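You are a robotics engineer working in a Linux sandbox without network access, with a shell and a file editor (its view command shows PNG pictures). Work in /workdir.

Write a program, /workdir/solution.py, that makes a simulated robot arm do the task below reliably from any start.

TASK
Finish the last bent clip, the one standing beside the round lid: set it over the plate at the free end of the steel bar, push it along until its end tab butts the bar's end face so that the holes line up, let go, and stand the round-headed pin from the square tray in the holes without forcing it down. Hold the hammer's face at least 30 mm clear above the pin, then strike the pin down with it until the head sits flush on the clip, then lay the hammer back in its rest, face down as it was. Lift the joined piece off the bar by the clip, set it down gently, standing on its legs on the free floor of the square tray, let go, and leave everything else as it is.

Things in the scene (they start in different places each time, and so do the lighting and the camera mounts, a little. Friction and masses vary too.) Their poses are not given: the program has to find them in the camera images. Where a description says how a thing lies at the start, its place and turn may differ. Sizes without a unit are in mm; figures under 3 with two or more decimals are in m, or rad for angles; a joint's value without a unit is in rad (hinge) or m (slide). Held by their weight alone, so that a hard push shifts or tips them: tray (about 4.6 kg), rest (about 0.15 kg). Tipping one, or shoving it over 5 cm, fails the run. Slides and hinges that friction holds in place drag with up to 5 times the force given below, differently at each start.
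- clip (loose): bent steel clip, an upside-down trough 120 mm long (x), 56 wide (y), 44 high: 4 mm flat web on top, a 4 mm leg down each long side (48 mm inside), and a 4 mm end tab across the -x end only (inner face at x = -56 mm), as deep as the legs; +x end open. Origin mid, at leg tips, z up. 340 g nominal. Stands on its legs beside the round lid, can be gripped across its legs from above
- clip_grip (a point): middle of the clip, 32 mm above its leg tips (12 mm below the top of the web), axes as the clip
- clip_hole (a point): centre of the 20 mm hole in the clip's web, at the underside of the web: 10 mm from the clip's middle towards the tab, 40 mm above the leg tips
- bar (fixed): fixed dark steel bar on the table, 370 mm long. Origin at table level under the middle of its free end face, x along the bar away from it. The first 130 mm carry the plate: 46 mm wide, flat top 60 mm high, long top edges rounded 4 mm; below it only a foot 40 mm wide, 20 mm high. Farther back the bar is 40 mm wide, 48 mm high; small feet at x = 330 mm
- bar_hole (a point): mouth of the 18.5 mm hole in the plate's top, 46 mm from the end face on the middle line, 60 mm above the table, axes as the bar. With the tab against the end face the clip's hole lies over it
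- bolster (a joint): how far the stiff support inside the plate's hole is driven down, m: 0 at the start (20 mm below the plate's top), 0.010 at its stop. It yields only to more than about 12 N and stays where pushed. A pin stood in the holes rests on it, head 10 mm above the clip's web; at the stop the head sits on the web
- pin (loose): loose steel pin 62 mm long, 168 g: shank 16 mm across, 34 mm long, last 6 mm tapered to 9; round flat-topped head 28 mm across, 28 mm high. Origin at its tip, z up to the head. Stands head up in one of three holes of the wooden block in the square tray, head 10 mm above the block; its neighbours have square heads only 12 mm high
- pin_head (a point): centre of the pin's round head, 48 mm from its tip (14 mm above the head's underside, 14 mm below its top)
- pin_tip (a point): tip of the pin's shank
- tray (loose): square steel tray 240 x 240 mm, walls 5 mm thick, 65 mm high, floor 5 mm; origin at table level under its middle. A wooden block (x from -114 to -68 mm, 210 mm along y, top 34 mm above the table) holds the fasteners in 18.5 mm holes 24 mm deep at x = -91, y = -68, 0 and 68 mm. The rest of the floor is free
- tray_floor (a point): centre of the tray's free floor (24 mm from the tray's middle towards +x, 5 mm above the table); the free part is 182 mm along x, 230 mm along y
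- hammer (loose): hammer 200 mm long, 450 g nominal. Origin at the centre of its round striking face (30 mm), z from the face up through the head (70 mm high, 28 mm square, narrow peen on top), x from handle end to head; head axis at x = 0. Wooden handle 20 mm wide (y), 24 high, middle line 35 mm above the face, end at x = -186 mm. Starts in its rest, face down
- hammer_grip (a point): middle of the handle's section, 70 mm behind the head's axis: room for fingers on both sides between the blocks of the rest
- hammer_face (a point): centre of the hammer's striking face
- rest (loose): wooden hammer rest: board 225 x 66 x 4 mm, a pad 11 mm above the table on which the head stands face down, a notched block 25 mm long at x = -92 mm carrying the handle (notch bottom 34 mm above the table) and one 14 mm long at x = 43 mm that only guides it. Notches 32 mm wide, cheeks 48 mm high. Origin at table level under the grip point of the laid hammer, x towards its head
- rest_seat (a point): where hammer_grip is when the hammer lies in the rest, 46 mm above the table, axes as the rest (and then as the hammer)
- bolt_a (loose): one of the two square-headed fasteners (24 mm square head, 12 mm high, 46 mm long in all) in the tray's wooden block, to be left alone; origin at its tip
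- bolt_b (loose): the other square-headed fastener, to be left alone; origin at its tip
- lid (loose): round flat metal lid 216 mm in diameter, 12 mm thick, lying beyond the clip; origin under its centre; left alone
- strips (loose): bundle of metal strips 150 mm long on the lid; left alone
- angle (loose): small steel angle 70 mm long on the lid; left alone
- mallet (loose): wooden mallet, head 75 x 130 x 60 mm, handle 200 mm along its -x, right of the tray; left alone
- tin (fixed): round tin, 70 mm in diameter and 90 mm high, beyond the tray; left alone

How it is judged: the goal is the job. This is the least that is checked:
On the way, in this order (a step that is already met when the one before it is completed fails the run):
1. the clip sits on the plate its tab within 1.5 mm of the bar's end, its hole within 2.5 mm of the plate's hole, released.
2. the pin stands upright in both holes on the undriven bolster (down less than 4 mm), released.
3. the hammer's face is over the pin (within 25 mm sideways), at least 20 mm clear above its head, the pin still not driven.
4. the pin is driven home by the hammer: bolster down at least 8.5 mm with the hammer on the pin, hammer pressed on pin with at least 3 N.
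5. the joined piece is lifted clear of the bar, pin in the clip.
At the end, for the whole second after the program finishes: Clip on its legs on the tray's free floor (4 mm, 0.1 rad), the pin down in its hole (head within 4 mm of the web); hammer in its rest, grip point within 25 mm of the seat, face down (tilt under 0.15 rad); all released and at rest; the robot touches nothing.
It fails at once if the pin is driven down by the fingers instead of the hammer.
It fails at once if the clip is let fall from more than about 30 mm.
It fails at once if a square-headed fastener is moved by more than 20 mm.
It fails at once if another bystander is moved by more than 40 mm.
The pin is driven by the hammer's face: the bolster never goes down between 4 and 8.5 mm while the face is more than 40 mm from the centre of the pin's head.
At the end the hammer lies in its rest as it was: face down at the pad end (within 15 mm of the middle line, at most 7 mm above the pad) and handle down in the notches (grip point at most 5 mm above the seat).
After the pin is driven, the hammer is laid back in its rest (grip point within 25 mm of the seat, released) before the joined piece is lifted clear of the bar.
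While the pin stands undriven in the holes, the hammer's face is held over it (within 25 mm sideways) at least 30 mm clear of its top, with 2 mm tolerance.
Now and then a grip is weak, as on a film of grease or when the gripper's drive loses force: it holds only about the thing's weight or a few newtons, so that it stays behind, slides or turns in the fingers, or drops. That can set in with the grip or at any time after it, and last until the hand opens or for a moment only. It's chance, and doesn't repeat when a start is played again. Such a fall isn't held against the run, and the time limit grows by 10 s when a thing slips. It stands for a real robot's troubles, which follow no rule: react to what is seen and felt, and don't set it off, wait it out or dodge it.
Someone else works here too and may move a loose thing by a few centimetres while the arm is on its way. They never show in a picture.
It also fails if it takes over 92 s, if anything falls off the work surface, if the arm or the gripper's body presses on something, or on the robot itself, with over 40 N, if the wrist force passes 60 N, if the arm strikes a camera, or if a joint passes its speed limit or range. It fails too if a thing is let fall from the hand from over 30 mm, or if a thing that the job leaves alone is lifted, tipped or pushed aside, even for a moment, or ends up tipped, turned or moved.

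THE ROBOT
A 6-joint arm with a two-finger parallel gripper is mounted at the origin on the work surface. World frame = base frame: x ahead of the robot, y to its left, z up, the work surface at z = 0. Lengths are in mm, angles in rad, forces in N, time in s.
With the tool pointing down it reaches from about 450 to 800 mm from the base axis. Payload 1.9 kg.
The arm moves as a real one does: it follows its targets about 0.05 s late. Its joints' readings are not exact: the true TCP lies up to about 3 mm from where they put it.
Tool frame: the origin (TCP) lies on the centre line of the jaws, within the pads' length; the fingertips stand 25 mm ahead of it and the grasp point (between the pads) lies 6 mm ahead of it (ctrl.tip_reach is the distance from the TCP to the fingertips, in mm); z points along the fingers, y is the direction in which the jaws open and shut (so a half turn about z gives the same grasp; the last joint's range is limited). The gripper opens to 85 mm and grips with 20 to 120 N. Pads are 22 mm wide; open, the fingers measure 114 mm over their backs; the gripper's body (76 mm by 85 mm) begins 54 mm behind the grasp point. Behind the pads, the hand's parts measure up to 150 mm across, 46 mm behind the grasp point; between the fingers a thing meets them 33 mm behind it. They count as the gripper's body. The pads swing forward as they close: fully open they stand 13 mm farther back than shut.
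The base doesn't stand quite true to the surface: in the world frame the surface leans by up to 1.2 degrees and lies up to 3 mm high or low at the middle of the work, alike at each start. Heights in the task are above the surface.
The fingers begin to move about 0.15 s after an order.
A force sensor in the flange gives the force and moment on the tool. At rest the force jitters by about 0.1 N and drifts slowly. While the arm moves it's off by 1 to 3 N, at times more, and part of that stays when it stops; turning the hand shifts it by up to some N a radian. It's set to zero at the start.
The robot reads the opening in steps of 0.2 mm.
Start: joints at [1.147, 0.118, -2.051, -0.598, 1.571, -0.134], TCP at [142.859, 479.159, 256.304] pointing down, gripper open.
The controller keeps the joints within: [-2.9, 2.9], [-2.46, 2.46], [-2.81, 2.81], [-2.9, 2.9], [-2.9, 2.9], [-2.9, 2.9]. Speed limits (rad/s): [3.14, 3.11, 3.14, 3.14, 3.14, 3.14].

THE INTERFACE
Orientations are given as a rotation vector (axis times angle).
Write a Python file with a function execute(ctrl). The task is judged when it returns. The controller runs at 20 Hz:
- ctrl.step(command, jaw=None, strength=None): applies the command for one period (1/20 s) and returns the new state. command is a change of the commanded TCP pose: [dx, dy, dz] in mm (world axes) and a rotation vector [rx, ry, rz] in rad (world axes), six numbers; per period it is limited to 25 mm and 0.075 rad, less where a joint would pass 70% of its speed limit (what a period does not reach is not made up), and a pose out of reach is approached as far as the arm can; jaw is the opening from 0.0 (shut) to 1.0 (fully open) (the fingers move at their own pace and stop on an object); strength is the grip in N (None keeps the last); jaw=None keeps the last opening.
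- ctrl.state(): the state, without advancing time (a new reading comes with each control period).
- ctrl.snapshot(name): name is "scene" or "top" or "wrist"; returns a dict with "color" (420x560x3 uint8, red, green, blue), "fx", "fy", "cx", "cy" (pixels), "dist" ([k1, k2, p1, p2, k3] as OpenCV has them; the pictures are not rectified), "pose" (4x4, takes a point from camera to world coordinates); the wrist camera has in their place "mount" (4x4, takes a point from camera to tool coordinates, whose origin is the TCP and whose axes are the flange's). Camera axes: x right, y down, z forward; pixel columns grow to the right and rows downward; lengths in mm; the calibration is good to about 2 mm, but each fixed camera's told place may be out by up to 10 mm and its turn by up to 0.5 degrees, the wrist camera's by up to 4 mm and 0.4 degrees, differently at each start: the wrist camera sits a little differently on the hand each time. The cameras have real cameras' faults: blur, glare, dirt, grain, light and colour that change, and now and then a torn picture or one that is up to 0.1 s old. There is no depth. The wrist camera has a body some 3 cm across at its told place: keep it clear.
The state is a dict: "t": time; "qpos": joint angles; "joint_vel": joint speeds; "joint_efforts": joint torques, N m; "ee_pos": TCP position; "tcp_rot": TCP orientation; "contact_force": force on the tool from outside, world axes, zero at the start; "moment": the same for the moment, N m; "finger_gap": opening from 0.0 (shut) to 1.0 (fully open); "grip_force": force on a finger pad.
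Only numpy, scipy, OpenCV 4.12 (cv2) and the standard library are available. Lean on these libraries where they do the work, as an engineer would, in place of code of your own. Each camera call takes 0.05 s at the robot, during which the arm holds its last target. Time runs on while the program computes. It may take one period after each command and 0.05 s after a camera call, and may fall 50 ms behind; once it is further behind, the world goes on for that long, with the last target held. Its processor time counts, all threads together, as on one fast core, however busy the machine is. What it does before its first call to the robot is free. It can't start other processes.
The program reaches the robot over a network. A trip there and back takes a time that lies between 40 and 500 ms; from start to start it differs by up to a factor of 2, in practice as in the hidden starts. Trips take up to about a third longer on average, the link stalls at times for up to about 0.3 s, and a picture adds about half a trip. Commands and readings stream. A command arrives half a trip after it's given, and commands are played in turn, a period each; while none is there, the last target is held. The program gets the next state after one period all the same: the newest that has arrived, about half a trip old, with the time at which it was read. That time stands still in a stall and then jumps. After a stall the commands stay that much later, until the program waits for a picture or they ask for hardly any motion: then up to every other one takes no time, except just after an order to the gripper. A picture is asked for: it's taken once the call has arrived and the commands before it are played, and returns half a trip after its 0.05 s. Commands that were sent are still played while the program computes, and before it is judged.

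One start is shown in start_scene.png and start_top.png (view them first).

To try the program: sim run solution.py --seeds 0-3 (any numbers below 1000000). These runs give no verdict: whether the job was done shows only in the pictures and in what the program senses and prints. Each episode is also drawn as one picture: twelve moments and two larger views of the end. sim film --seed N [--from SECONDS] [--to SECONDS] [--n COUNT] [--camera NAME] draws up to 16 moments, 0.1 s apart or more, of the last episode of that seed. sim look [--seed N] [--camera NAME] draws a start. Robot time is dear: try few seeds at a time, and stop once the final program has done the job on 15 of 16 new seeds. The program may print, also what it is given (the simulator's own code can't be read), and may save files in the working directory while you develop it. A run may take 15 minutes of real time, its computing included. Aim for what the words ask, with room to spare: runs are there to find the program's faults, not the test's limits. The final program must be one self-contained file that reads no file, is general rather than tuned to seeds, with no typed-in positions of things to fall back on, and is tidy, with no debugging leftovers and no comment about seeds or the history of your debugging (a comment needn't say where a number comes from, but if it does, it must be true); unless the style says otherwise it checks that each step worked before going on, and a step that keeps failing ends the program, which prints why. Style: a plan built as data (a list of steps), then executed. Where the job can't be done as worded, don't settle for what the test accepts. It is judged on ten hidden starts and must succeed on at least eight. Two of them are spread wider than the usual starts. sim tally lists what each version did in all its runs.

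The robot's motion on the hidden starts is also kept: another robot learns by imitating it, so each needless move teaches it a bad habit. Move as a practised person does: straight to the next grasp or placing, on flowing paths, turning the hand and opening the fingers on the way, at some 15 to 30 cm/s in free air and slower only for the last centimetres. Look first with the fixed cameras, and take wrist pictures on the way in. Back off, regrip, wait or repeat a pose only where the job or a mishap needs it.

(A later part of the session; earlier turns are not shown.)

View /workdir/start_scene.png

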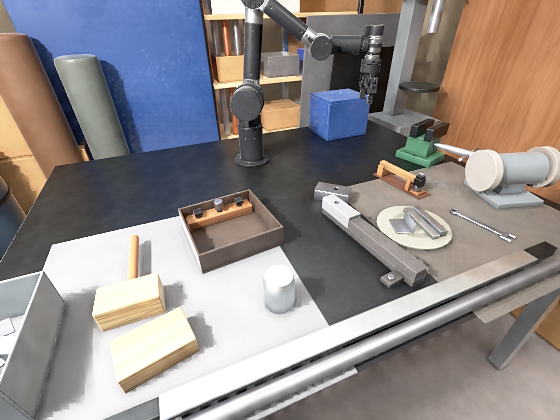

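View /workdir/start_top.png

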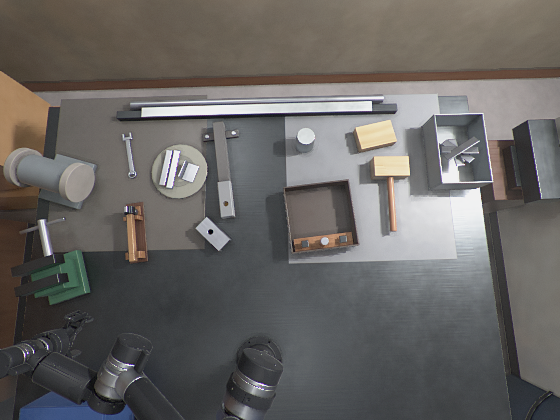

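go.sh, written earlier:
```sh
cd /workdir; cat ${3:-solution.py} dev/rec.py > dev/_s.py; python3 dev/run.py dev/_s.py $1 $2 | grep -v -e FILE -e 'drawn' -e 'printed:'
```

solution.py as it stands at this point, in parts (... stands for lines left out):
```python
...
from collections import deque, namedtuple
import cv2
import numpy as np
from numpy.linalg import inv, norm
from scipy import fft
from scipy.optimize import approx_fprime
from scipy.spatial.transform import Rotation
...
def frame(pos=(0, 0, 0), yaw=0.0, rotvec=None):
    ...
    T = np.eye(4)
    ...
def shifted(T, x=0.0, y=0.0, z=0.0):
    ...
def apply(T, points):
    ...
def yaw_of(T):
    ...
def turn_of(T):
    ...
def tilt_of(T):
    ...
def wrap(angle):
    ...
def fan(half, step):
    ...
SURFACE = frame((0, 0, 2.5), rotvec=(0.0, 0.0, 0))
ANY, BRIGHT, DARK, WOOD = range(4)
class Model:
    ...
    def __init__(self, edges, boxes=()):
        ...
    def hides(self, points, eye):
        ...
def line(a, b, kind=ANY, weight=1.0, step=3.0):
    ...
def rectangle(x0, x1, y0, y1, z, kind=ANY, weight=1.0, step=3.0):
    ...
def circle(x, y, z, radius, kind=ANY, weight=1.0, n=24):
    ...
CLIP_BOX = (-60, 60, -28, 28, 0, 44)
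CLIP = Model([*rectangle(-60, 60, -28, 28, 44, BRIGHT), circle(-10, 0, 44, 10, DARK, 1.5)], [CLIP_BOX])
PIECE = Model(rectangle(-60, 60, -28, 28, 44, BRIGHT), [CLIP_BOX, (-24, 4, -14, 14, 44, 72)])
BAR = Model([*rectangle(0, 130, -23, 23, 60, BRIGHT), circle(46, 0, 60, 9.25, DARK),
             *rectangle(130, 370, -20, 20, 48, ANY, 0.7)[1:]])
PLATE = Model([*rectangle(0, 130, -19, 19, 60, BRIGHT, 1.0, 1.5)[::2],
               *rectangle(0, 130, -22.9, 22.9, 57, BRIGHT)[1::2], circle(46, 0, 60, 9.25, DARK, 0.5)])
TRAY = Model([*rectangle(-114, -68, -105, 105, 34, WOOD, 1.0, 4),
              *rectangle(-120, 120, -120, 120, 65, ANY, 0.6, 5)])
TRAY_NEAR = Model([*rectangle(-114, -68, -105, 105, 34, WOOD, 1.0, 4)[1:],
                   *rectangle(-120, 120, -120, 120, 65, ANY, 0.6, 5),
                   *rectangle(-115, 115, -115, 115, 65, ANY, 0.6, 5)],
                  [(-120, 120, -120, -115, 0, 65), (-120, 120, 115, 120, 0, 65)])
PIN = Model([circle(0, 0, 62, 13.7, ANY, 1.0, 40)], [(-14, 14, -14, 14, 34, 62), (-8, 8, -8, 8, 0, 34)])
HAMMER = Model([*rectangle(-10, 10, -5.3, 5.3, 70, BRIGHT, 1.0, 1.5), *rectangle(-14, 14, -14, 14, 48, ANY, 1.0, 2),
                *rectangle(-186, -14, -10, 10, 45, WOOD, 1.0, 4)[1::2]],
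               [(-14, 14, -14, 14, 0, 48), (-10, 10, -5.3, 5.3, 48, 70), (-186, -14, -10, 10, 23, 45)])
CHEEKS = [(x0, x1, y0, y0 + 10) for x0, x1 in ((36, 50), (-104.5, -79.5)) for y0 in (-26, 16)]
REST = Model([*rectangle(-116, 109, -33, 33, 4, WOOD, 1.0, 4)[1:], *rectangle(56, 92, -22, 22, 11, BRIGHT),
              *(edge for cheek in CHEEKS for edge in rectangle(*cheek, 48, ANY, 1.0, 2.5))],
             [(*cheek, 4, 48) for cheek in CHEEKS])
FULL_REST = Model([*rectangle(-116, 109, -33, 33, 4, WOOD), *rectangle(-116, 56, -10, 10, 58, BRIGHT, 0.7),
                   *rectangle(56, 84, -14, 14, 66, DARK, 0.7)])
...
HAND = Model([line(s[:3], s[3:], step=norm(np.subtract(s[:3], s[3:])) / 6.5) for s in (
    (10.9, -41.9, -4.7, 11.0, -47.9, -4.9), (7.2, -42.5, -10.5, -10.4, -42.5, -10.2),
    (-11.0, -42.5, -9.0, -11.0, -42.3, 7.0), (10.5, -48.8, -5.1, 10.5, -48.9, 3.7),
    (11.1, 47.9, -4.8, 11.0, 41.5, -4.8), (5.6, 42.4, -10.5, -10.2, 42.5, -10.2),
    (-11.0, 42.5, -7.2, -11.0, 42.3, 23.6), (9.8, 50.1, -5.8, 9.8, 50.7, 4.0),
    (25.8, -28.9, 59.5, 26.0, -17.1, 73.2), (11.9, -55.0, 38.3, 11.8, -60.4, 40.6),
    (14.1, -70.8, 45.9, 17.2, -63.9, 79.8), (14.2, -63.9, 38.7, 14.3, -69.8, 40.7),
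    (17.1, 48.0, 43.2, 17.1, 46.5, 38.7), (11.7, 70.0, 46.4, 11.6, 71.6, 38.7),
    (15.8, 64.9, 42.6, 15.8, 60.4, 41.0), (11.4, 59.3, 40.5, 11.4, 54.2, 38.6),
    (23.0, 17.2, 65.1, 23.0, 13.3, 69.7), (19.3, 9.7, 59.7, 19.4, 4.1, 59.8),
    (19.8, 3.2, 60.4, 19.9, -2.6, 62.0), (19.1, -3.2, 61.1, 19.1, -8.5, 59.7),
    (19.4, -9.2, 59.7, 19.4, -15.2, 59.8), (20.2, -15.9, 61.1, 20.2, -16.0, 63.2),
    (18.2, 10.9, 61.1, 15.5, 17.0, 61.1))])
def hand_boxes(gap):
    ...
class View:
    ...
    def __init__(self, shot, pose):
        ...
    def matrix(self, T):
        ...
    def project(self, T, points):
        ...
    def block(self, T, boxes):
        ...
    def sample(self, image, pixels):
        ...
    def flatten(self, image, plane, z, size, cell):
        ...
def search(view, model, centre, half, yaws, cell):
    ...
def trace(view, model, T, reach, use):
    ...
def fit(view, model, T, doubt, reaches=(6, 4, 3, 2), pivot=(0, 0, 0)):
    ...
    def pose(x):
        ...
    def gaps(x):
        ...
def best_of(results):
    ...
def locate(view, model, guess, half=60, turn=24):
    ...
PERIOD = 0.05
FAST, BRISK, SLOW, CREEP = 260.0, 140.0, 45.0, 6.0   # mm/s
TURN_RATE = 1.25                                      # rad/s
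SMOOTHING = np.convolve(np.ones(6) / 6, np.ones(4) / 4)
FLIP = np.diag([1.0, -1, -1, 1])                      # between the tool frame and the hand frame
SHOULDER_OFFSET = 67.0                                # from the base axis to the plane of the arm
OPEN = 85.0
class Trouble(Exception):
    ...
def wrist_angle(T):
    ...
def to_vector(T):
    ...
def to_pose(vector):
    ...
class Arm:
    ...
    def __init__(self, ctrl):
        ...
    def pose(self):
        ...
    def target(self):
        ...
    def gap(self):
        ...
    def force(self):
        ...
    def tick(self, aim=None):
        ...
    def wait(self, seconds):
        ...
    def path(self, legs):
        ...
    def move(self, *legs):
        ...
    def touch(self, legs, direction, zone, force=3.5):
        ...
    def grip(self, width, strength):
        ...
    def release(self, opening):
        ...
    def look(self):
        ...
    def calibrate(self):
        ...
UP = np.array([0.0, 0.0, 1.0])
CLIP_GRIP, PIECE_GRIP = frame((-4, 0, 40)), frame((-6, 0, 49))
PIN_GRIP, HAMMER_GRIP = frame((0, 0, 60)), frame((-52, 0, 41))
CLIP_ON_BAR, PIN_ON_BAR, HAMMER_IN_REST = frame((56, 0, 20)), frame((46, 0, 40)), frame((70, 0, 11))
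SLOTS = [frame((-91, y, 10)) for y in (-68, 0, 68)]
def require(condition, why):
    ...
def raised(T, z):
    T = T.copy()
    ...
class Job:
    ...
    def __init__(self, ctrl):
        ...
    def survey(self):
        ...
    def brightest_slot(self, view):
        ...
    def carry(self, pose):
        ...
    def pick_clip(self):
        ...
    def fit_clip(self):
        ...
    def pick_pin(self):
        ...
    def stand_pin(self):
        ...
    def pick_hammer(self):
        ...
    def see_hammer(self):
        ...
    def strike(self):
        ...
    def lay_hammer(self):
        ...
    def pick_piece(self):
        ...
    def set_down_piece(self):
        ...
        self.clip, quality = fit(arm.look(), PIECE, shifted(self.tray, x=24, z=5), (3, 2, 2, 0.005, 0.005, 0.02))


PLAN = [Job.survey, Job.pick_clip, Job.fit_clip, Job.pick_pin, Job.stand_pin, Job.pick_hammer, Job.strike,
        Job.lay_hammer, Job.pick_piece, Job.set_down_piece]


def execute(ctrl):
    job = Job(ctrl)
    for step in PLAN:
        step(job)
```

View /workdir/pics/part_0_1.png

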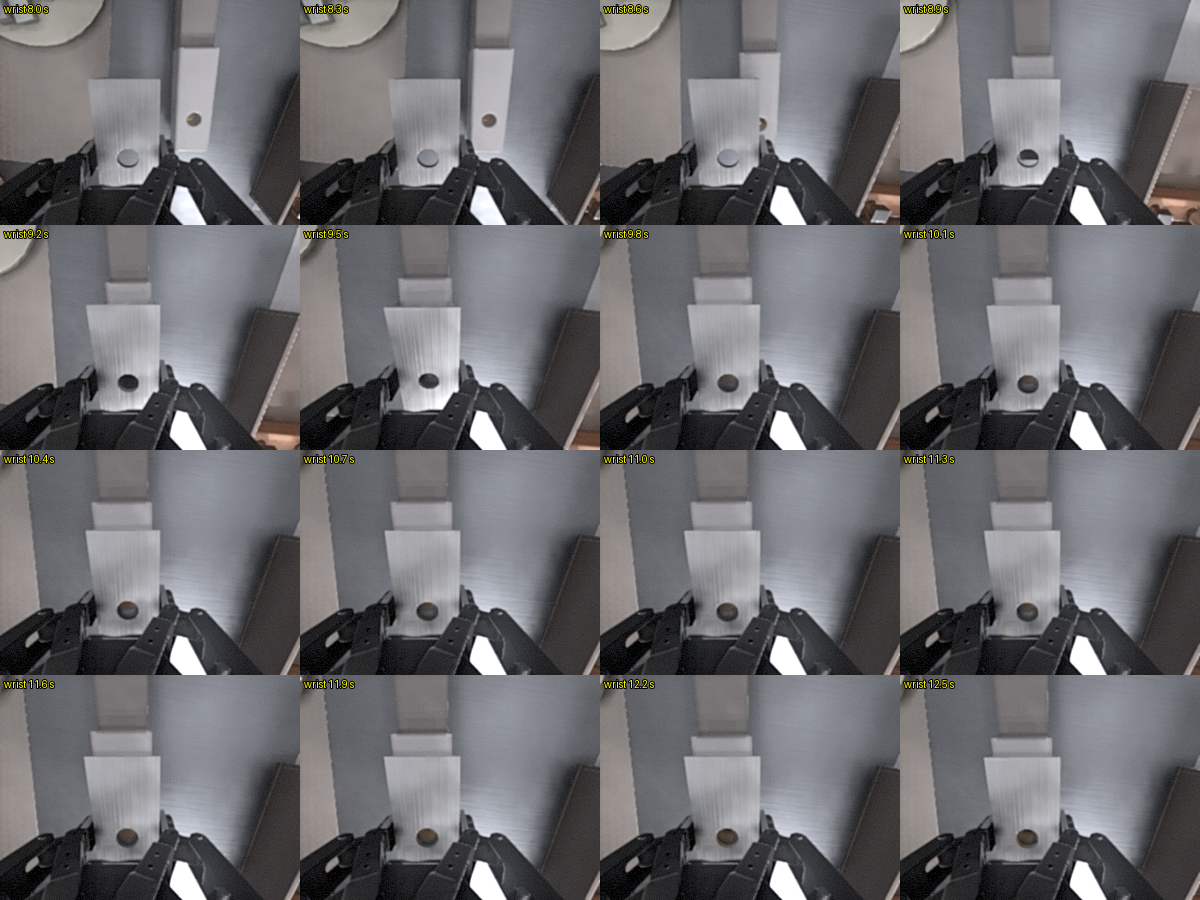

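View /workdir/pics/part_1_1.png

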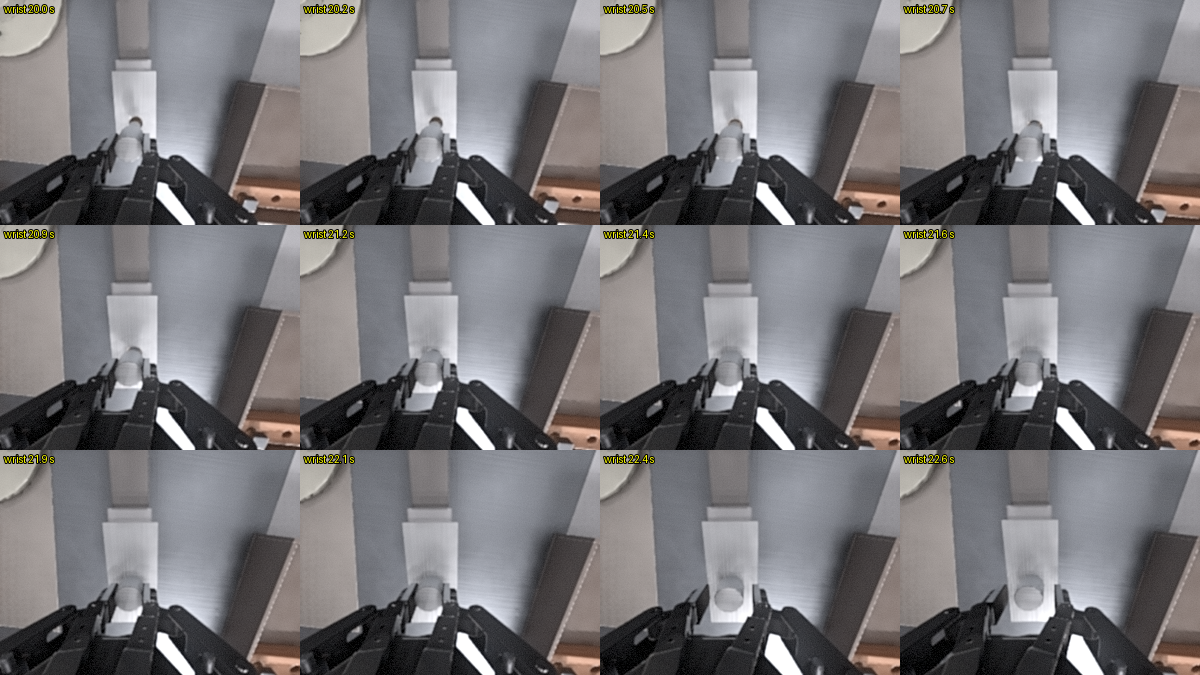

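```bash
cd /workdir; python3 dev/an.py a_1 16.6 17.9 | cut -c1-130; python3 - <<'E'
s=open('solution.py').read()
s+='''
def execute(ctrl):
    job=Job(ctrl); arm=job.arm; job.survey(); arm.jaw=76
    arm.move((shifted(job.clip @ CLIP_GRIP, z=65), FAST))
    job.clip,q=locate(arm.look(), CLIP, job.clip)
    grip=job.clip@frame((-4,0,46))
    for st,st2 in ((20,20),(40,40),(40,20),(100,100)):
        arm.move((grip,100)); arm.grip(56,st); arm.strength=st2; arm.wait(.2)
        v=arm.look(); fit(v,CLIP,job.clip,(2,1,2,.005,.02,.01))
        f0=arm.force[2]
        for i in range(30):
            arm.tick(arm.aim-[0,0,.2,0,0,0])
            if arm.force[2]-f0>22: break
        v=arm.look(); fit(v,CLIP,job.clip,(2,1,2,.005,.02,.01))
        arm.release(76)
'''
open('dev/x1.py','w').write(s)
E
bash dev/go.sh 3 x dev/x1.py; python3 dev/an.py x_3; python3 dev/an.py x_3 4 30 | awk 'NR%3==0' | cut -c1-130
```

```text
16.61 [ 393.51 -212.51   81.61] [-1.26  1.17 10.18] F [-8.01  0.36  0.14] M [-0.    0.04 -0.03] gap 47.9 gf 0 pick_pin/move/tick
16.67 [ 393.52 -212.51   77.89] [-0.51  0.54  8.72] F [-8.58 -0.18  0.44] M [-0.02  0.03 -0.03] gap 47.9 gf 0 pick_pin/move/tick
16.72 [ 393.52 -212.51   75.  ] [-0.07  0.2   7.4 ] F [-8.24  0.33  0.4 ] M [-0.02  0.02 -0.04] gap 47.9 gf 0 pick_pin/move/tick
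16.77 [ 393.52 -212.51   72.94] [-0.04  0.17  5.58] F [-7.84 -0.13 -0.51] M [-0.02  0.05 -0.04] gap 47.9 gf 0 pick_pin/move/tick
16.82 [ 393.52 -212.5    71.71] [-0.17  0.28  3.81] F [-8.58  0.31 -0.28] M [-0.    0.06 -0.03] gap 47.9 gf 0 pick_pin/move/tick
16.87 [ 393.52 -212.5    71.1 ] [-0.12  0.25  2.34] F [-7.44  0.76 -0.39] M [-0.01  0.04 -0.02] gap 47.9 gf 0 pick_pin/move/tick
16.92 [ 393.52 -212.5    70.9 ] [-0.12  0.24  1.11] F [-7.81  0.15 -0.09] M [-0.    0.05 -0.04] gap 47.9 gf 0 pick_pin/move/tick
16.96 [ 393.52 -212.5    70.9 ] [-0.12  0.25  0.46] F [-7.99  0.2  -0.06] M [-0.    0.04 -0.02] gap 47.9 gf 0 pick_pin/grip/tick
17.01 [ 393.52 -212.5    70.9 ] [-0.05  0.19  0.29] F [-8.38  0.1   0.03] M [-0.01  0.04 -0.03] gap 47.9 gf 0 pick_pin/grip/tick
17.07 [ 393.52 -212.5    70.9 ] [0.06 0.11 0.43] F [-8.38  0.08  0.1 ] M [-0.    0.03 -0.03] gap 47.9 gf 0 pick_pin/grip/tick
17.12 [ 393.52 -212.5    70.9 ] [0.06 0.11 0.45] F [-8.07  0.16  0.24] M [-0.01  0.03 -0.03] gap 47.9 gf 0 pick_pin/grip/tick
17.17 [ 393.52 -212.5    70.9 ] [0.08 0.1  0.48] F [-8.38 -0.06  0.18] M [-0.01  0.03 -0.03] gap 44.4 gf 0 pick_pin/grip/tick
17.22 [ 393.52 -212.5    70.9 ] [0.11 0.07 0.51] F [-8.31  0.26  0.34] M [-0.01  0.04 -0.03] gap 37.3 gf 0 pick_pin/grip/tick
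17.27 [ 393.52 -212.5    70.9 ] [0.12 0.06 0.52] F [-8.12  0.33  0.19] M [-0.    0.04 -0.03] gap 29.8 gf 0 pick_pin/grip/tick
17.32 [ 393.52 -212.5    70.9 ] [ 0.25 -0.    0.68] F [-8.95  1.24  3.38] M [ 0.27  0.21 -0.03] gap 26.4 gf 39 pick_pin/grip/tick
17.37 [ 393.52 -212.5    70.9 ] [ 0.28 -0.02  0.72] F [-8.27  0.56  1.77] M [ 0.1   0.17 -0.03] gap 26.4 gf 39 pick_pin/grip/tick
17.42 [ 393.52 -212.5    70.9 ] [ 0.26 -0.02  0.71] F [-8.79  0.98  1.99] M [ 0.12  0.18 -0.03] gap 26.4 gf 39 pick_pin/grip/tick
17.45 [ 393.52 -212.5    71.19] [ 0.27 -0.02  0.42] F [-8.71  0.98  2.26] M [ 0.11  0.17 -0.02] gap 26.4 gf 39 stand_pin/move/tick
17.51 [ 393.52 -212.5    72.07] [ 0.23  0.01 -0.47] F [-8.39  0.11  2.76] M [-0.03  0.11 -0.03] gap 26.4 gf 39 stand_pin/move/tick
17.52 [ 393.52 -212.51   73.82] [ 0.21  0.03 -2.24] F [-8.2  -0.1   3.26] M [-0.05  0.11 -0.05] gap 26.4 gf 39 stand_pin/move/tick
17.62 [ 393.52 -212.51   76.73] [ 0.26 -0.02 -4.84] F [-8.22  0.38 -1.81] M [-0.02  0.04 -0.03] gap 26.4 gf 39 stand_pin/move/tick
17.67 [ 393.51 -212.51   80.82] [ 0.13  0.09 -8.59] F [-8.23  0.23 -2.11] M [-0.03  0.05 -0.03] gap 26.4 gf 39 stand_pin/move/tick
17.72 [ 393.51 -212.51   86.07] [ -0.37   0.47 -13.07] F [-7.81  1.11 -2.96] M [ 0.01  0.05 -0.03] gap 26.4 gf 39 stand_pin/move/t
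17.77 [ 393.51 -212.51   92.19] [ -0.86   0.84 -16.91] F [-7.53  0.2  -2.88] M [-0.14 -0.17 -0.03] gap 26.4 gf 39 stand_pin/move/t
17.81 [ 393.51 -212.51   98.9 ] [ -1.06   0.99 -20.28] F [-5.34 -2.09 -2.88] M [-0.54 -0.56 -0.03] gap 26.4 gf 39 stand_pin/move/t
17.87 [ 393.51 -212.51  105.9 ] [ -1.4    1.21 -21.18] F [-2.55 -4.61 -3.71] M [-1.13 -0.96 -0.05] gap 26.4 gf 39 stand_pin/move/t
seed 3: ran (16.98 s, 0.42 s of it while the program computed)
  peaks (forces smoothed over 0.04 s; joint_speed as a share of its limit): {'wrist_N': 26.1, 'joint_speed': 0.28}; upsets: ['clip was moved 25 mm at 1.7 s']
1 run

  0.2 #1 survey                       BAR       q1.00 [478.76 -43.17   0.  ] yaw 1.43 tilt [-0. -0.]  d[-1.24 -3.17  0.  ]  inhand 
  0.2 #1 survey                       TRAY      q0.98 [ 600.13 -264.57   -0.  ] yaw 0.24 tilt [ 0. -0.]  d[ 0.13  0.43 -0.  ]  inhand 
  0.2 #1 survey                       FULL_REST q0.81 [394.91 459.07   0.  ] yaw 10.44 tilt [-0. -0.]  d[0.47 4.04 0.  ]  inhand 
  0.2 #1 survey                       CLIP      q1.00 [481.46 237.56  -0.  ] yaw -64.23 tilt [-0. -0.]  d[ 2.84  0.25 -0.  ]  inhand 
  3.3 #2                              CLIP      q0.93 [468.52 267.58   2.48] yaw -63.74 tilt [ 0.   -0.01]  d[-0.16 -1.11  2.48]  inhand 
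  5.3 #3                              CLIP      q0.87 [468.64 267.94   1.58] yaw -63.86 tilt [-0.23  0.5 ]  d[-0.27  0.27 -0.89]  inhand [  3.9    0.14 -47.17] yaw -0.13 tilt [-0.47  0.  ]
  6.6 #4                              CLIP      q0.92 [471.09 269.14   2.16] yaw -63.66 tilt [-0.    0.38]  d[-0.26  3.   -0.31]  inhand [  3.73  -0.53 -46.72] yaw 0.07 tilt [-0.23  0.76]
  8.4 #5                              CLIP      q0.90 [468.8  267.97   1.58] yaw -63.98 tilt [-0.21  0.47]  d[-0.22  0.42 -0.89]  inhand [  3.93   0.09 -47.7 ] yaw -0.26 tilt [-0.43  0.05]
  9.4 #6                              CLIP      q0.92 [469.89 268.35   1.69] yaw -63.91 tilt [-0.19  0.57]  d[-0.09  1.57 -0.78]  inhand [  3.99  -0.25 -47.57] yaw -0.18 tilt [-0.49  0.46]
 11.2 #7                              CLIP      q0.92 [468.68 267.93   1.62] yaw -63.96 tilt [-0.18  0.4 ]  d[-0.24  0.3  -0.85]  inhand [  4.04   0.09 -47.55] yaw -0.24 tilt [-0.38  0.02]
 12.3 #8                              CLIP      q0.92 [469.7  268.47   1.93] yaw -63.83 tilt [-0.06  0.3 ]  d[-0.27  1.45 -0.54]  inhand [  3.91  -0.29 -47.23] yaw -0.11 tilt [-0.22  0.45]
 13.9 #9                              CLIP      q0.85 [469.08 267.82   1.56] yaw -64.01 tilt [-0.24  0.55]  d[ 0.03  0.61 -0.92]  inhand [  3.99   0.06 -48.05] yaw -0.26 tilt [-0.54  0.09]
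 14.9 #10                              CLIP      q0.90 [469.9  268.25   1.77] yaw -63.94 tilt [-0.15  0.5 ]  d[ 0.02  1.54 -0.7 ]  inhand [  3.91  -0.22 -47.8 ] yaw -0.19 tilt [-0.44  0.43]
4.12 [467.62 269.17  54.73] [ 0.77 -2.95  5.18] F [-1.27 -4.3  -0.39] M [-0.05  0.02 -0.02] gap 75.9 gf 0 move/tick
4.27 [466.81 271.05  51.19] [-1.46 -1.2   0.14] F [-0.84 -3.44 -1.16] M [-0.03  0.03 -0.01] gap 75.9 gf 0 move/tick
4.41 [466.76 271.16  50.98] [-1.08 -0.18 -0.48] F [-2.22 -4.06 -0.46] M [-0.06  0.03 -0.03] gap 75.9 gf 0 grip/tick
4.56 [466.76 271.16  50.98] [-0.44  0.09 -0.05] F [-2.44 -4.15 -0.49] M [-0.05  0.03 -0.03] gap 75.9 gf 0 grip/tick
4.72 [466.76 271.16  50.98] [-0.24  0.17  0.1 ] F [-7.61 -6.15  6.31] M [-0.6   1.22 -0.03] gap 56.0 gf 3 grip/tick
4.87 [466.76 271.16  50.98] [-0.01  0.27  0.27] F [-2.56 -3.74 -2.24] M [-0.07  0.03 -0.02] gap 55.3 gf 24 grip/tick
5.02 [466.76 271.16  50.98] [0.   0.27 0.28] F [-2.59 -3.93 -2.35] M [-0.06  0.03 -0.02] gap 55.3 gf 24 wait/tick
5.17 [466.76 271.16  50.98] [0.   0.28 0.29] F [-2.41 -3.85 -2.69] M [-0.06  0.03 -0.02] gap 55.3 gf 24 look/wait/tick
5.45 [466.76 271.16  50.58] [0.01 0.27 0.69] F [-2.31 -3.74 -2.23] M [-0.06  0.02 -0.03] gap 55.3 gf 24 tick
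5.59 [466.76 271.16  49.98] [0.   0.28 1.29] F [-2.41 -3.91 -2.4 ] M [-0.06  0.02 -0.02] gap 55.3 gf 24 tick
5.74 [466.76 271.16  49.38] [0.07 0.3  1.87] F [-2.72 -3.85 -0.74] M [-0.13  0.21 -0.03] gap 55.3 gf 24 tick
5.90 [466.76 271.16  48.78] [0.86 0.63 2.5 ] F [-4.08 -4.53  8.07] M [-0.36  0.73 -0.03] gap 55.3 gf 25 tick
6.05 [466.76 271.16  48.18] [1.41 0.87 3.12] F [-4.43 -4.81 12.27] M [-0.47  0.98 -0.02] gap 55.3 gf 25 tick
6.19 [466.76 271.16  47.58] [1.82 1.05 3.73] F [-4.39 -4.65 16.24] M [-0.56  1.19 -0.02] gap 55.3 gf 25 tick
6.35 [466.76 271.16  46.98] [2.33 1.27 4.38] F [-5.29 -4.9  19.93] M [-0.68  1.41 -0.02] gap 55.3 gf 26 tick
6.50 [466.76 271.16  46.98] [2.68 1.42 4.4 ] F [-5.47 -5.09 22.01] M [-0.73  1.48 -0.02] gap 55.3 gf 26 look/wait/tick
6.78 [466.76 271.16  46.98] [2.68 1.43 4.41] F [-5.59 -5.23 22.1 ] M [-0.72  1.47 -0.03] gap 55.3 gf 26 release/tick
6.92 [466.76 271.16  47.14] [2.07 1.16 2.78] F [-2.07 -3.52 -1.22] M [-0.05  0.06 -0.01] gap 69.2 gf 0 move/tick
7.07 [466.76 271.16  48.64] [1.78 1.02 0.66] F [-1.96 -4.09  0.09] M [-0.04  0.02 -0.02] gap 75.9 gf 0 move/tick
7.22 [466.76 271.16  50.48] [ 0.59  0.53 -1.95] F [-0.76 -3.52 -0.89] M [-0.05  0.01 -0.01] gap 75.9 gf 0 move/tick
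7.32 [466.76 271.16  50.98] [ 0.4   0.46 -0.98] F [-1.97 -3.87 -1.19] M [-0.04  0.03 -0.02] gap 75.9 gf 0 grip/tick
7.53 [466.76 271.16  50.98] [0.25 0.38 0.44] F [-1.81 -4.15 -1.34] M [-0.04  0.03 -0.02] gap 75.9 gf 0 grip/tick
7.67 [466.76 271.16  50.98] [0.08 0.3  0.36] F [-1.68 -3.95 -1.01] M [-0.04  0.03 -0.02] gap 65.7 gf 0 grip/tick
7.83 [466.76 271.16  50.98] [0.17 0.33 0.79] F [-1.47 -3.59 -1.25] M [-0.06 -0.01 -0.02] gap 54.8 gf 45 grip/tick
7.97 [466.76 271.16  50.98] [0.15 0.34 0.77] F [-1.08 -3.55 -1.23] M [-0.05  0.03 -0.03] gap 54.8 gf 45 wait/tick
8.12 [466.76 271.16  50.98] [0.17 0.34 0.8 ] F [-1.24 -3.97 -1.38] M [-0.05  0.03 -0.02] gap 54.8 gf 45 look/wait/tick
8.41 [466.76 271.16  50.78] [0.15 0.34 0.99] F [-1.06 -3.8  -1.35] M [-0.04  0.02 -0.03] gap 54.8 gf 45 tick
8.56 [466.76 271.16  50.18] [0.16 0.36 1.6 ] F [-1.16 -3.48 -1.55] M [-0.04  0.02 -0.03] gap 54.8 gf 45 tick
8.72 [466.76 271.16  49.58] [0.16 0.36 2.19] F [-1.91 -3.53 -0.41] M [-0.07  0.07 -0.02] gap 54.8 gf 45 tick
8.87 [466.76 271.16  48.98] [0.42 0.47 2.73] F [-4.3  -4.83 11.13] M [-0.47  0.94  0.  ] gap 54.8 gf 47 tick
9.01 [466.76 271.16  48.38] [0.72 0.58 3.35] F [-4.79 -5.11 16.31] M [-0.61  1.25 -0.01] gap 54.8 gf 47 tick
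9.17 [466.76 271.16  47.78] [1.04 0.72 3.97] F [-5.76 -5.45 22.05] M [-0.76  1.55 -0.02] gap 54.8 gf 48 tick
9.32 [466.76 271.16  47.78] [1.26 0.83 3.99] F [-6.42 -5.91 24.4 ] M [-0.82  1.69 -0.02] gap 54.8 gf 48 look/wait/tick
9.58 [466.76 271.16  47.78] [1.28 0.82 4.  ] F [-6.13 -5.69 24.45] M [-0.82  1.7  -0.03] gap 54.8 gf 48 release/tick
9.73 [466.76 271.16  47.78] [0.58 0.64 2.57] F [-1.37 -4.02  0.31] M [-0.03  0.01 -0.02] gap 66.6 gf 0 release/tick
9.89 [466.76 271.16  48.58] [0.14 0.43 0.51] F [-1.75 -4.02 -0.49] M [-0.06  0.03 -0.02] gap 75.9 gf 0 move/tick
10.03 [466.76 271.16  50.18] [-0.36  0.21 -1.68] F [-1.56 -3.16 -0.93] M [-0.04  0.02 -0.03] gap 75.9 gf 0 move/tick
10.18 [466.76 271.16  50.98] [-0.67  0.07 -1.81] F [-1.41 -3.75 -0.7 ] M [-0.04  0.02 -0.01] gap 75.9 gf 0 move/tick
10.33 [466.76 271.16  50.98] [-0.18  0.3  -0.05] F [-1.49 -4.14 -1.17] M [-0.05  0.03 -0.02] gap 75.9 gf 0 grip/tick
10.48 [466.76 271.16  50.98] [-0.11  0.32  0.19] F [-2.23 -4.21 -1.35] M [-0.04  0.01 -0.03] gap 64.5 gf 0 grip/tick
10.64 [466.76 271.16  50.98] [0.03 0.39 0.69] F [-1.87 -3.84 -1.57] M [-0.02 -0.02 -0.02] gap 54.8 gf 45 grip/tick
10.79 [466.76 271.16  50.98] [0.03 0.39 0.68] F [-1.78 -3.42 -1.64] M [-0.02 -0.02 -0.02] gap 54.8 gf 45 wait/tick
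10.93 [466.76 271.16  50.98] [0.02 0.39 0.68] F [-1.45 -3.69 -1.6 ] M [-0.04 -0.02 -0.02] gap 54.8 gf 45 look/wait/tick
11.25 [466.76 271.16  50.78] [0.04 0.38 0.89] F [-1.82 -3.56 -1.51] M [-0.03 -0.03 -0.01] gap 54.8 gf 45 tick
11.40 [466.76 271.16  50.18] [0.02 0.38 1.48] F [-1.39 -3.57 -1.5 ] M [-0.02 -0.03 -0.04] gap 54.8 gf 45 tick
11.54 [466.76 271.16  49.58] [0.02 0.38 2.07] F [-1.76 -3.97 -1.12] M [-0.03 -0.02 -0.03] gap 54.8 gf 45 tick
11.70 [466.76 271.16  48.98] [0.34 0.52 2.64] F [-4.46 -5.1  11.52] M [-0.46  0.96 -0.01] gap 54.8 gf 46 tick
11.85 [466.76 271.16  48.38] [0.66 0.65 3.26] F [-5.26 -5.47 16.33] M [-0.6   1.26 -0.02] gap 54.8 gf 47 tick
12.00 [466.76 271.16  47.78] [0.95 0.78 3.86] F [-5.54 -5.44 21.74] M [-0.74  1.53 -0.03] gap 54.8 gf 47 tick
12.15 [466.76 271.16  47.78] [1.18 0.87 3.91] F [-6.24 -5.91 24.2 ] M [-0.82  1.68 -0.01] gap 54.8 gf 48 look/wait/tick
12.43 [466.76 271.16  47.78] [1.17 0.87 3.9 ] F [-6.14 -6.16 24.16] M [-0.81  1.67 -0.03] gap 54.8 gf 48 release/tick
12.57 [466.76 271.16  47.91] [0.54 0.6  2.24] F [-1.18 -3.13 -0.89] M [-0.04  0.02 -0.02] gap 67.6 gf 0 move/tick
12.72 [466.76 271.16  49.11] [0.23 0.47 0.22] F [-1.24 -3.63 -1.14] M [-0.04  0.01 -0.01] gap 75.9 gf 0 move/tick
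12.88 [466.76 271.16  50.58] [-0.69  0.07 -2.25] F [-1.79 -3.24 -1.09] M [-0.05  0.02 -0.03] gap 75.9 gf 0 move/tick
12.99 [466.76 271.16  50.98] [-0.6   0.11 -1.47] F [-1.58 -3.3  -1.46] M [-0.04  0.03 -0.01] gap 75.9 gf 0 grip/tick
13.16 [466.76 271.16  50.98] [-0.15  0.28  0.03] F [-1.9  -3.51 -1.33] M [-0.05  0.02 -0.02] gap 75.9 gf 0 grip/tick
13.32 [466.76 271.16  50.98] [0.1  0.14 0.32] F [ 3.5  -1.05  3.84] M [ 0.75 -1.51 -0.04] gap 57.3 gf 4 grip/tick
13.47 [466.76 271.16  50.98] [0.44 0.24 1.14] F [-1.25 -3.88 -1.39] M [-0.05  0.02 -0.02] gap 53.6 gf 105 grip/tick
13.62 [466.76 271.16  50.98] [0.43 0.23 1.13] F [-0.92 -3.83 -1.29] M [-0.05  0.02 -0.02] gap 53.6 gf 105 wait/tick
13.77 [466.76 271.16  50.98] [0.44 0.23 1.14] F [-1.22 -3.97 -1.41] M [-0.05  0.02 -0.01] gap 53.6 gf 105 look/wait/tick
14.05 [466.76 271.16  50.58] [0.45 0.22 1.53] F [-0.79 -3.79 -1.32] M [-0.05  0.03 -0.01] gap 53.6 gf 105 tick
14.20 [466.76 271.16  49.98] [0.45 0.23 2.14] F [-1.08 -3.47 -1.67] M [-0.05  0.01 -0.01] gap 53.6 gf 105 tick
14.33 [466.76 271.16  49.38] [0.5  0.26 2.68] F [-3.76 -4.49 10.33] M [-0.44  0.86 -0.01] gap 53.6 gf 107 tick
14.50 [466.76 271.16  48.78] [0.82 0.39 3.28] F [-4.72 -5.28 15.79] M [-0.6   1.24 -0.02] gap 53.6 gf 108 tick
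14.64 [466.76 271.16  48.18] [1.11 0.53 3.89] F [-6.25 -5.9  20.63] M [-0.73  1.52 -0.03] gap 53.6 gf 108 tick
14.79 [466.76 271.16  48.18] [1.35 0.62 3.93] F [-6.78 -5.35 23.36] M [-0.8   1.67 -0.01] gap 53.6 gf 108 look/wait/tick
14.93 [466.76 271.16  48.18] [1.34 0.62 3.9 ] F [-6.63 -5.7  23.65] M [-0.8   1.66 -0.03] gap 53.6 gf 108 release/tick
15.22 [466.76 271.16  48.18] [1.35 0.62 3.91] F [-6.74 -5.63 23.65] M [-0.8   1.67 -0.02] gap 53.6 gf 108 release/tick
15.37 [466.76 271.16  48.18] [1.03 0.48 3.31] F [-2.26 -4.05 -2.46] M [-0.06  0.07 -0.03] gap 57.1 gf 0 release/tick
```

```bash
cd /workdir; python3 dev/an.py a_1 17.8 18.5 | cut -c1-130; python3 dev/an.py a_1 43.5 44.8 | cut -c1-130;sim film --seed 1 --from 17.3 --to 19.0 --n 8 --camera wrist; python3 -c "
import cv2
a=cv2.imread('pics/part_0_1.png'); g=lambda k:a[k//4*225+60:k//4*225+220,k%4*300+60:k%4*300+210]
import numpy as np
cv2.imwrite('m.png',cv2.resize(np.hstack([g(k) for k in (0,5,6,10,15)]),None,fx=2.6,fy=2.6,interpolation=cv2.INTER_CUBIC))"
```

View /workdir/m.png

View /workdir/pics/part_2_1.png

```text
17.81 [ 393.51 -212.51   98.9 ] [ -1.06   0.99 -20.28] F [-5.34 -2.09 -2.88] M [-0.54 -0.56 -0.03] gap 26.4 gf 39 stand_pin/move/t
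17.87 [ 393.51 -212.51  105.9 ] [ -1.4    1.21 -21.18] F [-2.55 -4.61 -3.71] M [-1.13 -0.96 -0.05] gap 26.4 gf 39 stand_pin/move/t
17.91 [ 393.51 -212.51  112.9 ] [ -1.54   1.33 -23.02] F [-4.26 -3.46 -3.48] M [-0.85 -0.79 -0.05] gap 26.4 gf 40 stand_pin/move/t
17.96 [ 393.74 -212.02  119.61] [ -2.25   1.24 -23.37] F [-8.02  0.83 -3.32] M [ 0.01  0.05 -0.03] gap 26.4 gf 40 stand_pin/move/t
18.02 [ 394.43 -210.55  125.74] [ -3.28   0.01 -21.43] F [-8.36  0.5  -2.01] M [-0.    0.06 -0.03] gap 26.4 gf 40 stand_pin/move/t
18.06 [ 395.81 -207.61  131.01] [ -4.59  -2.97 -20.62] F [-7.12  0.52 -1.91] M [-0.    0.05 -0.04] gap 26.4 gf 40 stand_pin/move/t
18.11 [ 398.12 -202.71  135.12] [ -6.7   -8.02 -17.58] F [-6.85  0.06 -1.27] M [-0.02  0.03 -0.04] gap 26.4 gf 40 stand_pin/move/t
18.17 [ 401.35 -195.85  138.07] [ -9.43 -14.48 -12.87] F [-8.82 -0.83 -1.14] M [-0.08  0.09 -0.03] gap 26.4 gf 40 stand_pin/move/t
18.22 [ 405.5  -187.03  139.87] [-12.28 -21.09  -9.03] F [-8.66 -1.45 -0.61] M [-0.09  0.09 -0.05] gap 26.4 gf 40 stand_pin/move/t
18.25 [ 410.34 -176.73  140.8 ] [-15.73 -28.75  -6.88] F [-7.71 -0.81 -0.75] M [-0.11  0.11 -0.03] gap 26.4 gf 40 stand_pin/move/t
18.31 [ 415.65 -165.46  141.15] [-17.52 -33.01  -3.19] F [-8.62 -1.55 -1.41] M [-0.11  0.1  -0.04] gap 27.1 gf 21 stand_pin/move/t
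18.36 [ 421.18 -153.7   141.21] [-19.04 -36.48  -1.2 ] F [-8.41 -0.81 -0.45] M [-0.08  0.06 -0.03] gap 27.3 gf 12 stand_pin/move/t
18.41 [ 426.71 -141.94  141.27] [-19.89 -38.18  -0.4 ] F [-7.58 -1.08 -2.23] M [-0.05  0.11 -0.04] gap 26.1 gf 43 stand_pin/move/t
18.47 [ 432.25 -130.17  141.33] [-19.39 -36.71  -0.28] F [-7.82 -0.43 -1.1 ] M [-0.03  0.06 -0.03] gap 26.1 gf 42 stand_pin/move/t
43.53 [531.8   74.93  72.33] [0.05 0.07 0.11] F [-7.25  0.11 -0.15] M [-0.01  0.05 -0.02] gap 64.5 gf 0 pick_piece/grip/tick
43.58 [531.8   74.93  72.33] [0.01 0.11 0.1 ] F [-6.83 -0.21 -0.26] M [-0.01  0.04 -0.02] gap 58.5 gf 0 pick_piece/grip/tick
43.62 [531.8   74.93  72.33] [0.1  0.03 0.44] F [-32.95  -1.99  31.5 ] M [-0.29  4.93 -0.15] gap 54.4 gf 62 pick_piece/grip/tick
43.67 [531.8   74.93  72.33] [0.05 0.04 0.5 ] F [-20.59  -2.37  17.72] M [-0.35  2.56 -0.18] gap 54.4 gf 61 pick_piece/grip/tick
43.73 [531.8   74.93  72.33] [0.08 0.04 0.52] F [-20.38  -2.06  17.56] M [-0.3   2.6  -0.19] gap 54.4 gf 61 pick_piece/grip/tick
43.78 [531.8   74.93  72.54] [0.06 0.04 0.29] F [-20.38  -1.88  17.69] M [-0.29  2.6  -0.19] gap 54.4 gf 61 set_down_piece/move/ti
43.83 [531.79  74.93  73.16] [ 0.05  0.06 -0.35] F [-20.51  -2.13  17.57] M [-0.3   2.6  -0.18] gap 54.4 gf 61 set_down_piece/move
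43.88 [531.79  74.93  74.41] [ 0.05  0.03 -1.58] F [-19.74  -2.12  15.98] M [-0.29  2.47 -0.19] gap 54.4 gf 61 set_down_piece/move
43.93 [531.79  74.92  76.5 ] [ 0.03  0.04 -3.58] F [-11.99  -1.6   -0.65] M [-0.15  0.99 -0.16] gap 54.3 gf 63 set_down_piece/move
43.98 [531.78  74.92  79.41] [-0.17  0.04 -6.28] F [-6.64 -0.11 -5.81] M [-0.01  0.   -0.03] gap 54.3 gf 64 set_down_piece/move/ti
44.02 [531.77  74.92  83.16] [-0.5   0.06 -9.6 ] F [-7.11 -0.08 -5.74] M [ 0.    0.04 -0.04] gap 54.3 gf 64 set_down_piece/move/ti
44.08 [531.75  74.91  87.54] [ -1.15   0.08 -11.4 ] F [-6.75 -0.45 -6.04] M [ 0.07  0.01 -0.03] gap 54.3 gf 64 set_down_piece/move
44.13 [531.74  74.9   92.33] [ -1.37   0.05 -12.55] F [-7.07  0.38 -5.8 ] M [ 0.06 -0.04 -0.02] gap 54.3 gf 64 set_down_piece/move
44.17 [531.73  74.9   97.33] [ -1.53   0.07 -13.75] F [-7.02 -0.02 -5.68] M [ 0.05 -0.02 -0.02] gap 54.3 gf 64 set_down_piece/move
44.23 [531.71  74.89 102.33] [ -1.81   0.06 -13.74] F [-7.68 -0.19 -5.7 ] M [ 0.01 -0.04 -0.02] gap 54.3 gf 64 set_down_piece/move
44.28 [531.7   74.88 107.33] [ -2.12   0.08 -12.68] F [-7.15  0.16 -6.61] M [ 0.01 -0.01 -0.02] gap 54.3 gf 64 set_down_piece/move
44.33 [531.68  74.88 112.33] [ -2.07   0.08 -12.36] F [-7.39  0.1  -5.26] M [-0.    0.05 -0.03] gap 54.3 gf 64 set_down_piece/move
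44.38 [531.67  74.87 117.33] [ -2.01   0.09 -12.2 ] F [-8.19  0.97 -5.12] M [ 0.    0.04 -0.02] gap 54.3 gf 64 set_down_piece/move
44.42 [531.61  74.65 122.24] [ -1.91   0.3  -12.89] F [-7.53 -0.09 -5.02] M [-0.01  0.03 -0.03] gap 54.3 gf 64 set_down_piece/move
44.48 [531.39  73.7  126.85] [ -1.7    1.26 -12.51] F [-6.55 -0.27 -5.47] M [-0.01  0.04 -0.04] gap 54.3 gf 64 set_down_piece/move
44.53 [530.89  71.47 130.93] [ -1.26   3.49 -10.83] F [-6.49 -0.53 -6.2 ] M [-0.01  0.05 -0.02] gap 54.3 gf 64 set_down_piece/move
44.58 [530.    67.44 134.27] [ -0.48   7.52 -10.14] F [-6.79 -0.58 -6.17] M [ 0.    0.04 -0.01] gap 54.3 gf 64 set_down_piece/move
44.63 [528.65  61.3  136.74] [ 0.51 13.17 -7.29] F [-6.52  1.49 -5.33] M [ 0.14  0.03 -0.03] gap 54.3 gf 64 set_down_piece/move/ti
44.68 [526.83  53.05 138.33] [ 2.18 18.82 -4.68] F [-7.66  1.65 -6.7 ] M [ 0.2   0.11 -0.02] gap 54.3 gf 64 set_down_piece/move/ti
44.73 [524.6   42.89 139.14] [ 4.94 23.7  -1.28] F [-6.49  1.94 -4.54] M [ 0.21 -0.02 -0.02] gap 54.3 gf 64 set_down_piece/move/ti
44.77 [522.07  31.36 139.38] [ 7.28 28.78  1.1 ] F [-6.    1.29 -4.67] M [ 0.13 -0.07 -0.02] gap 54.3 gf 64 set_down_piece/move/ti
picture: /workdir/pics/part_2_1.png
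```

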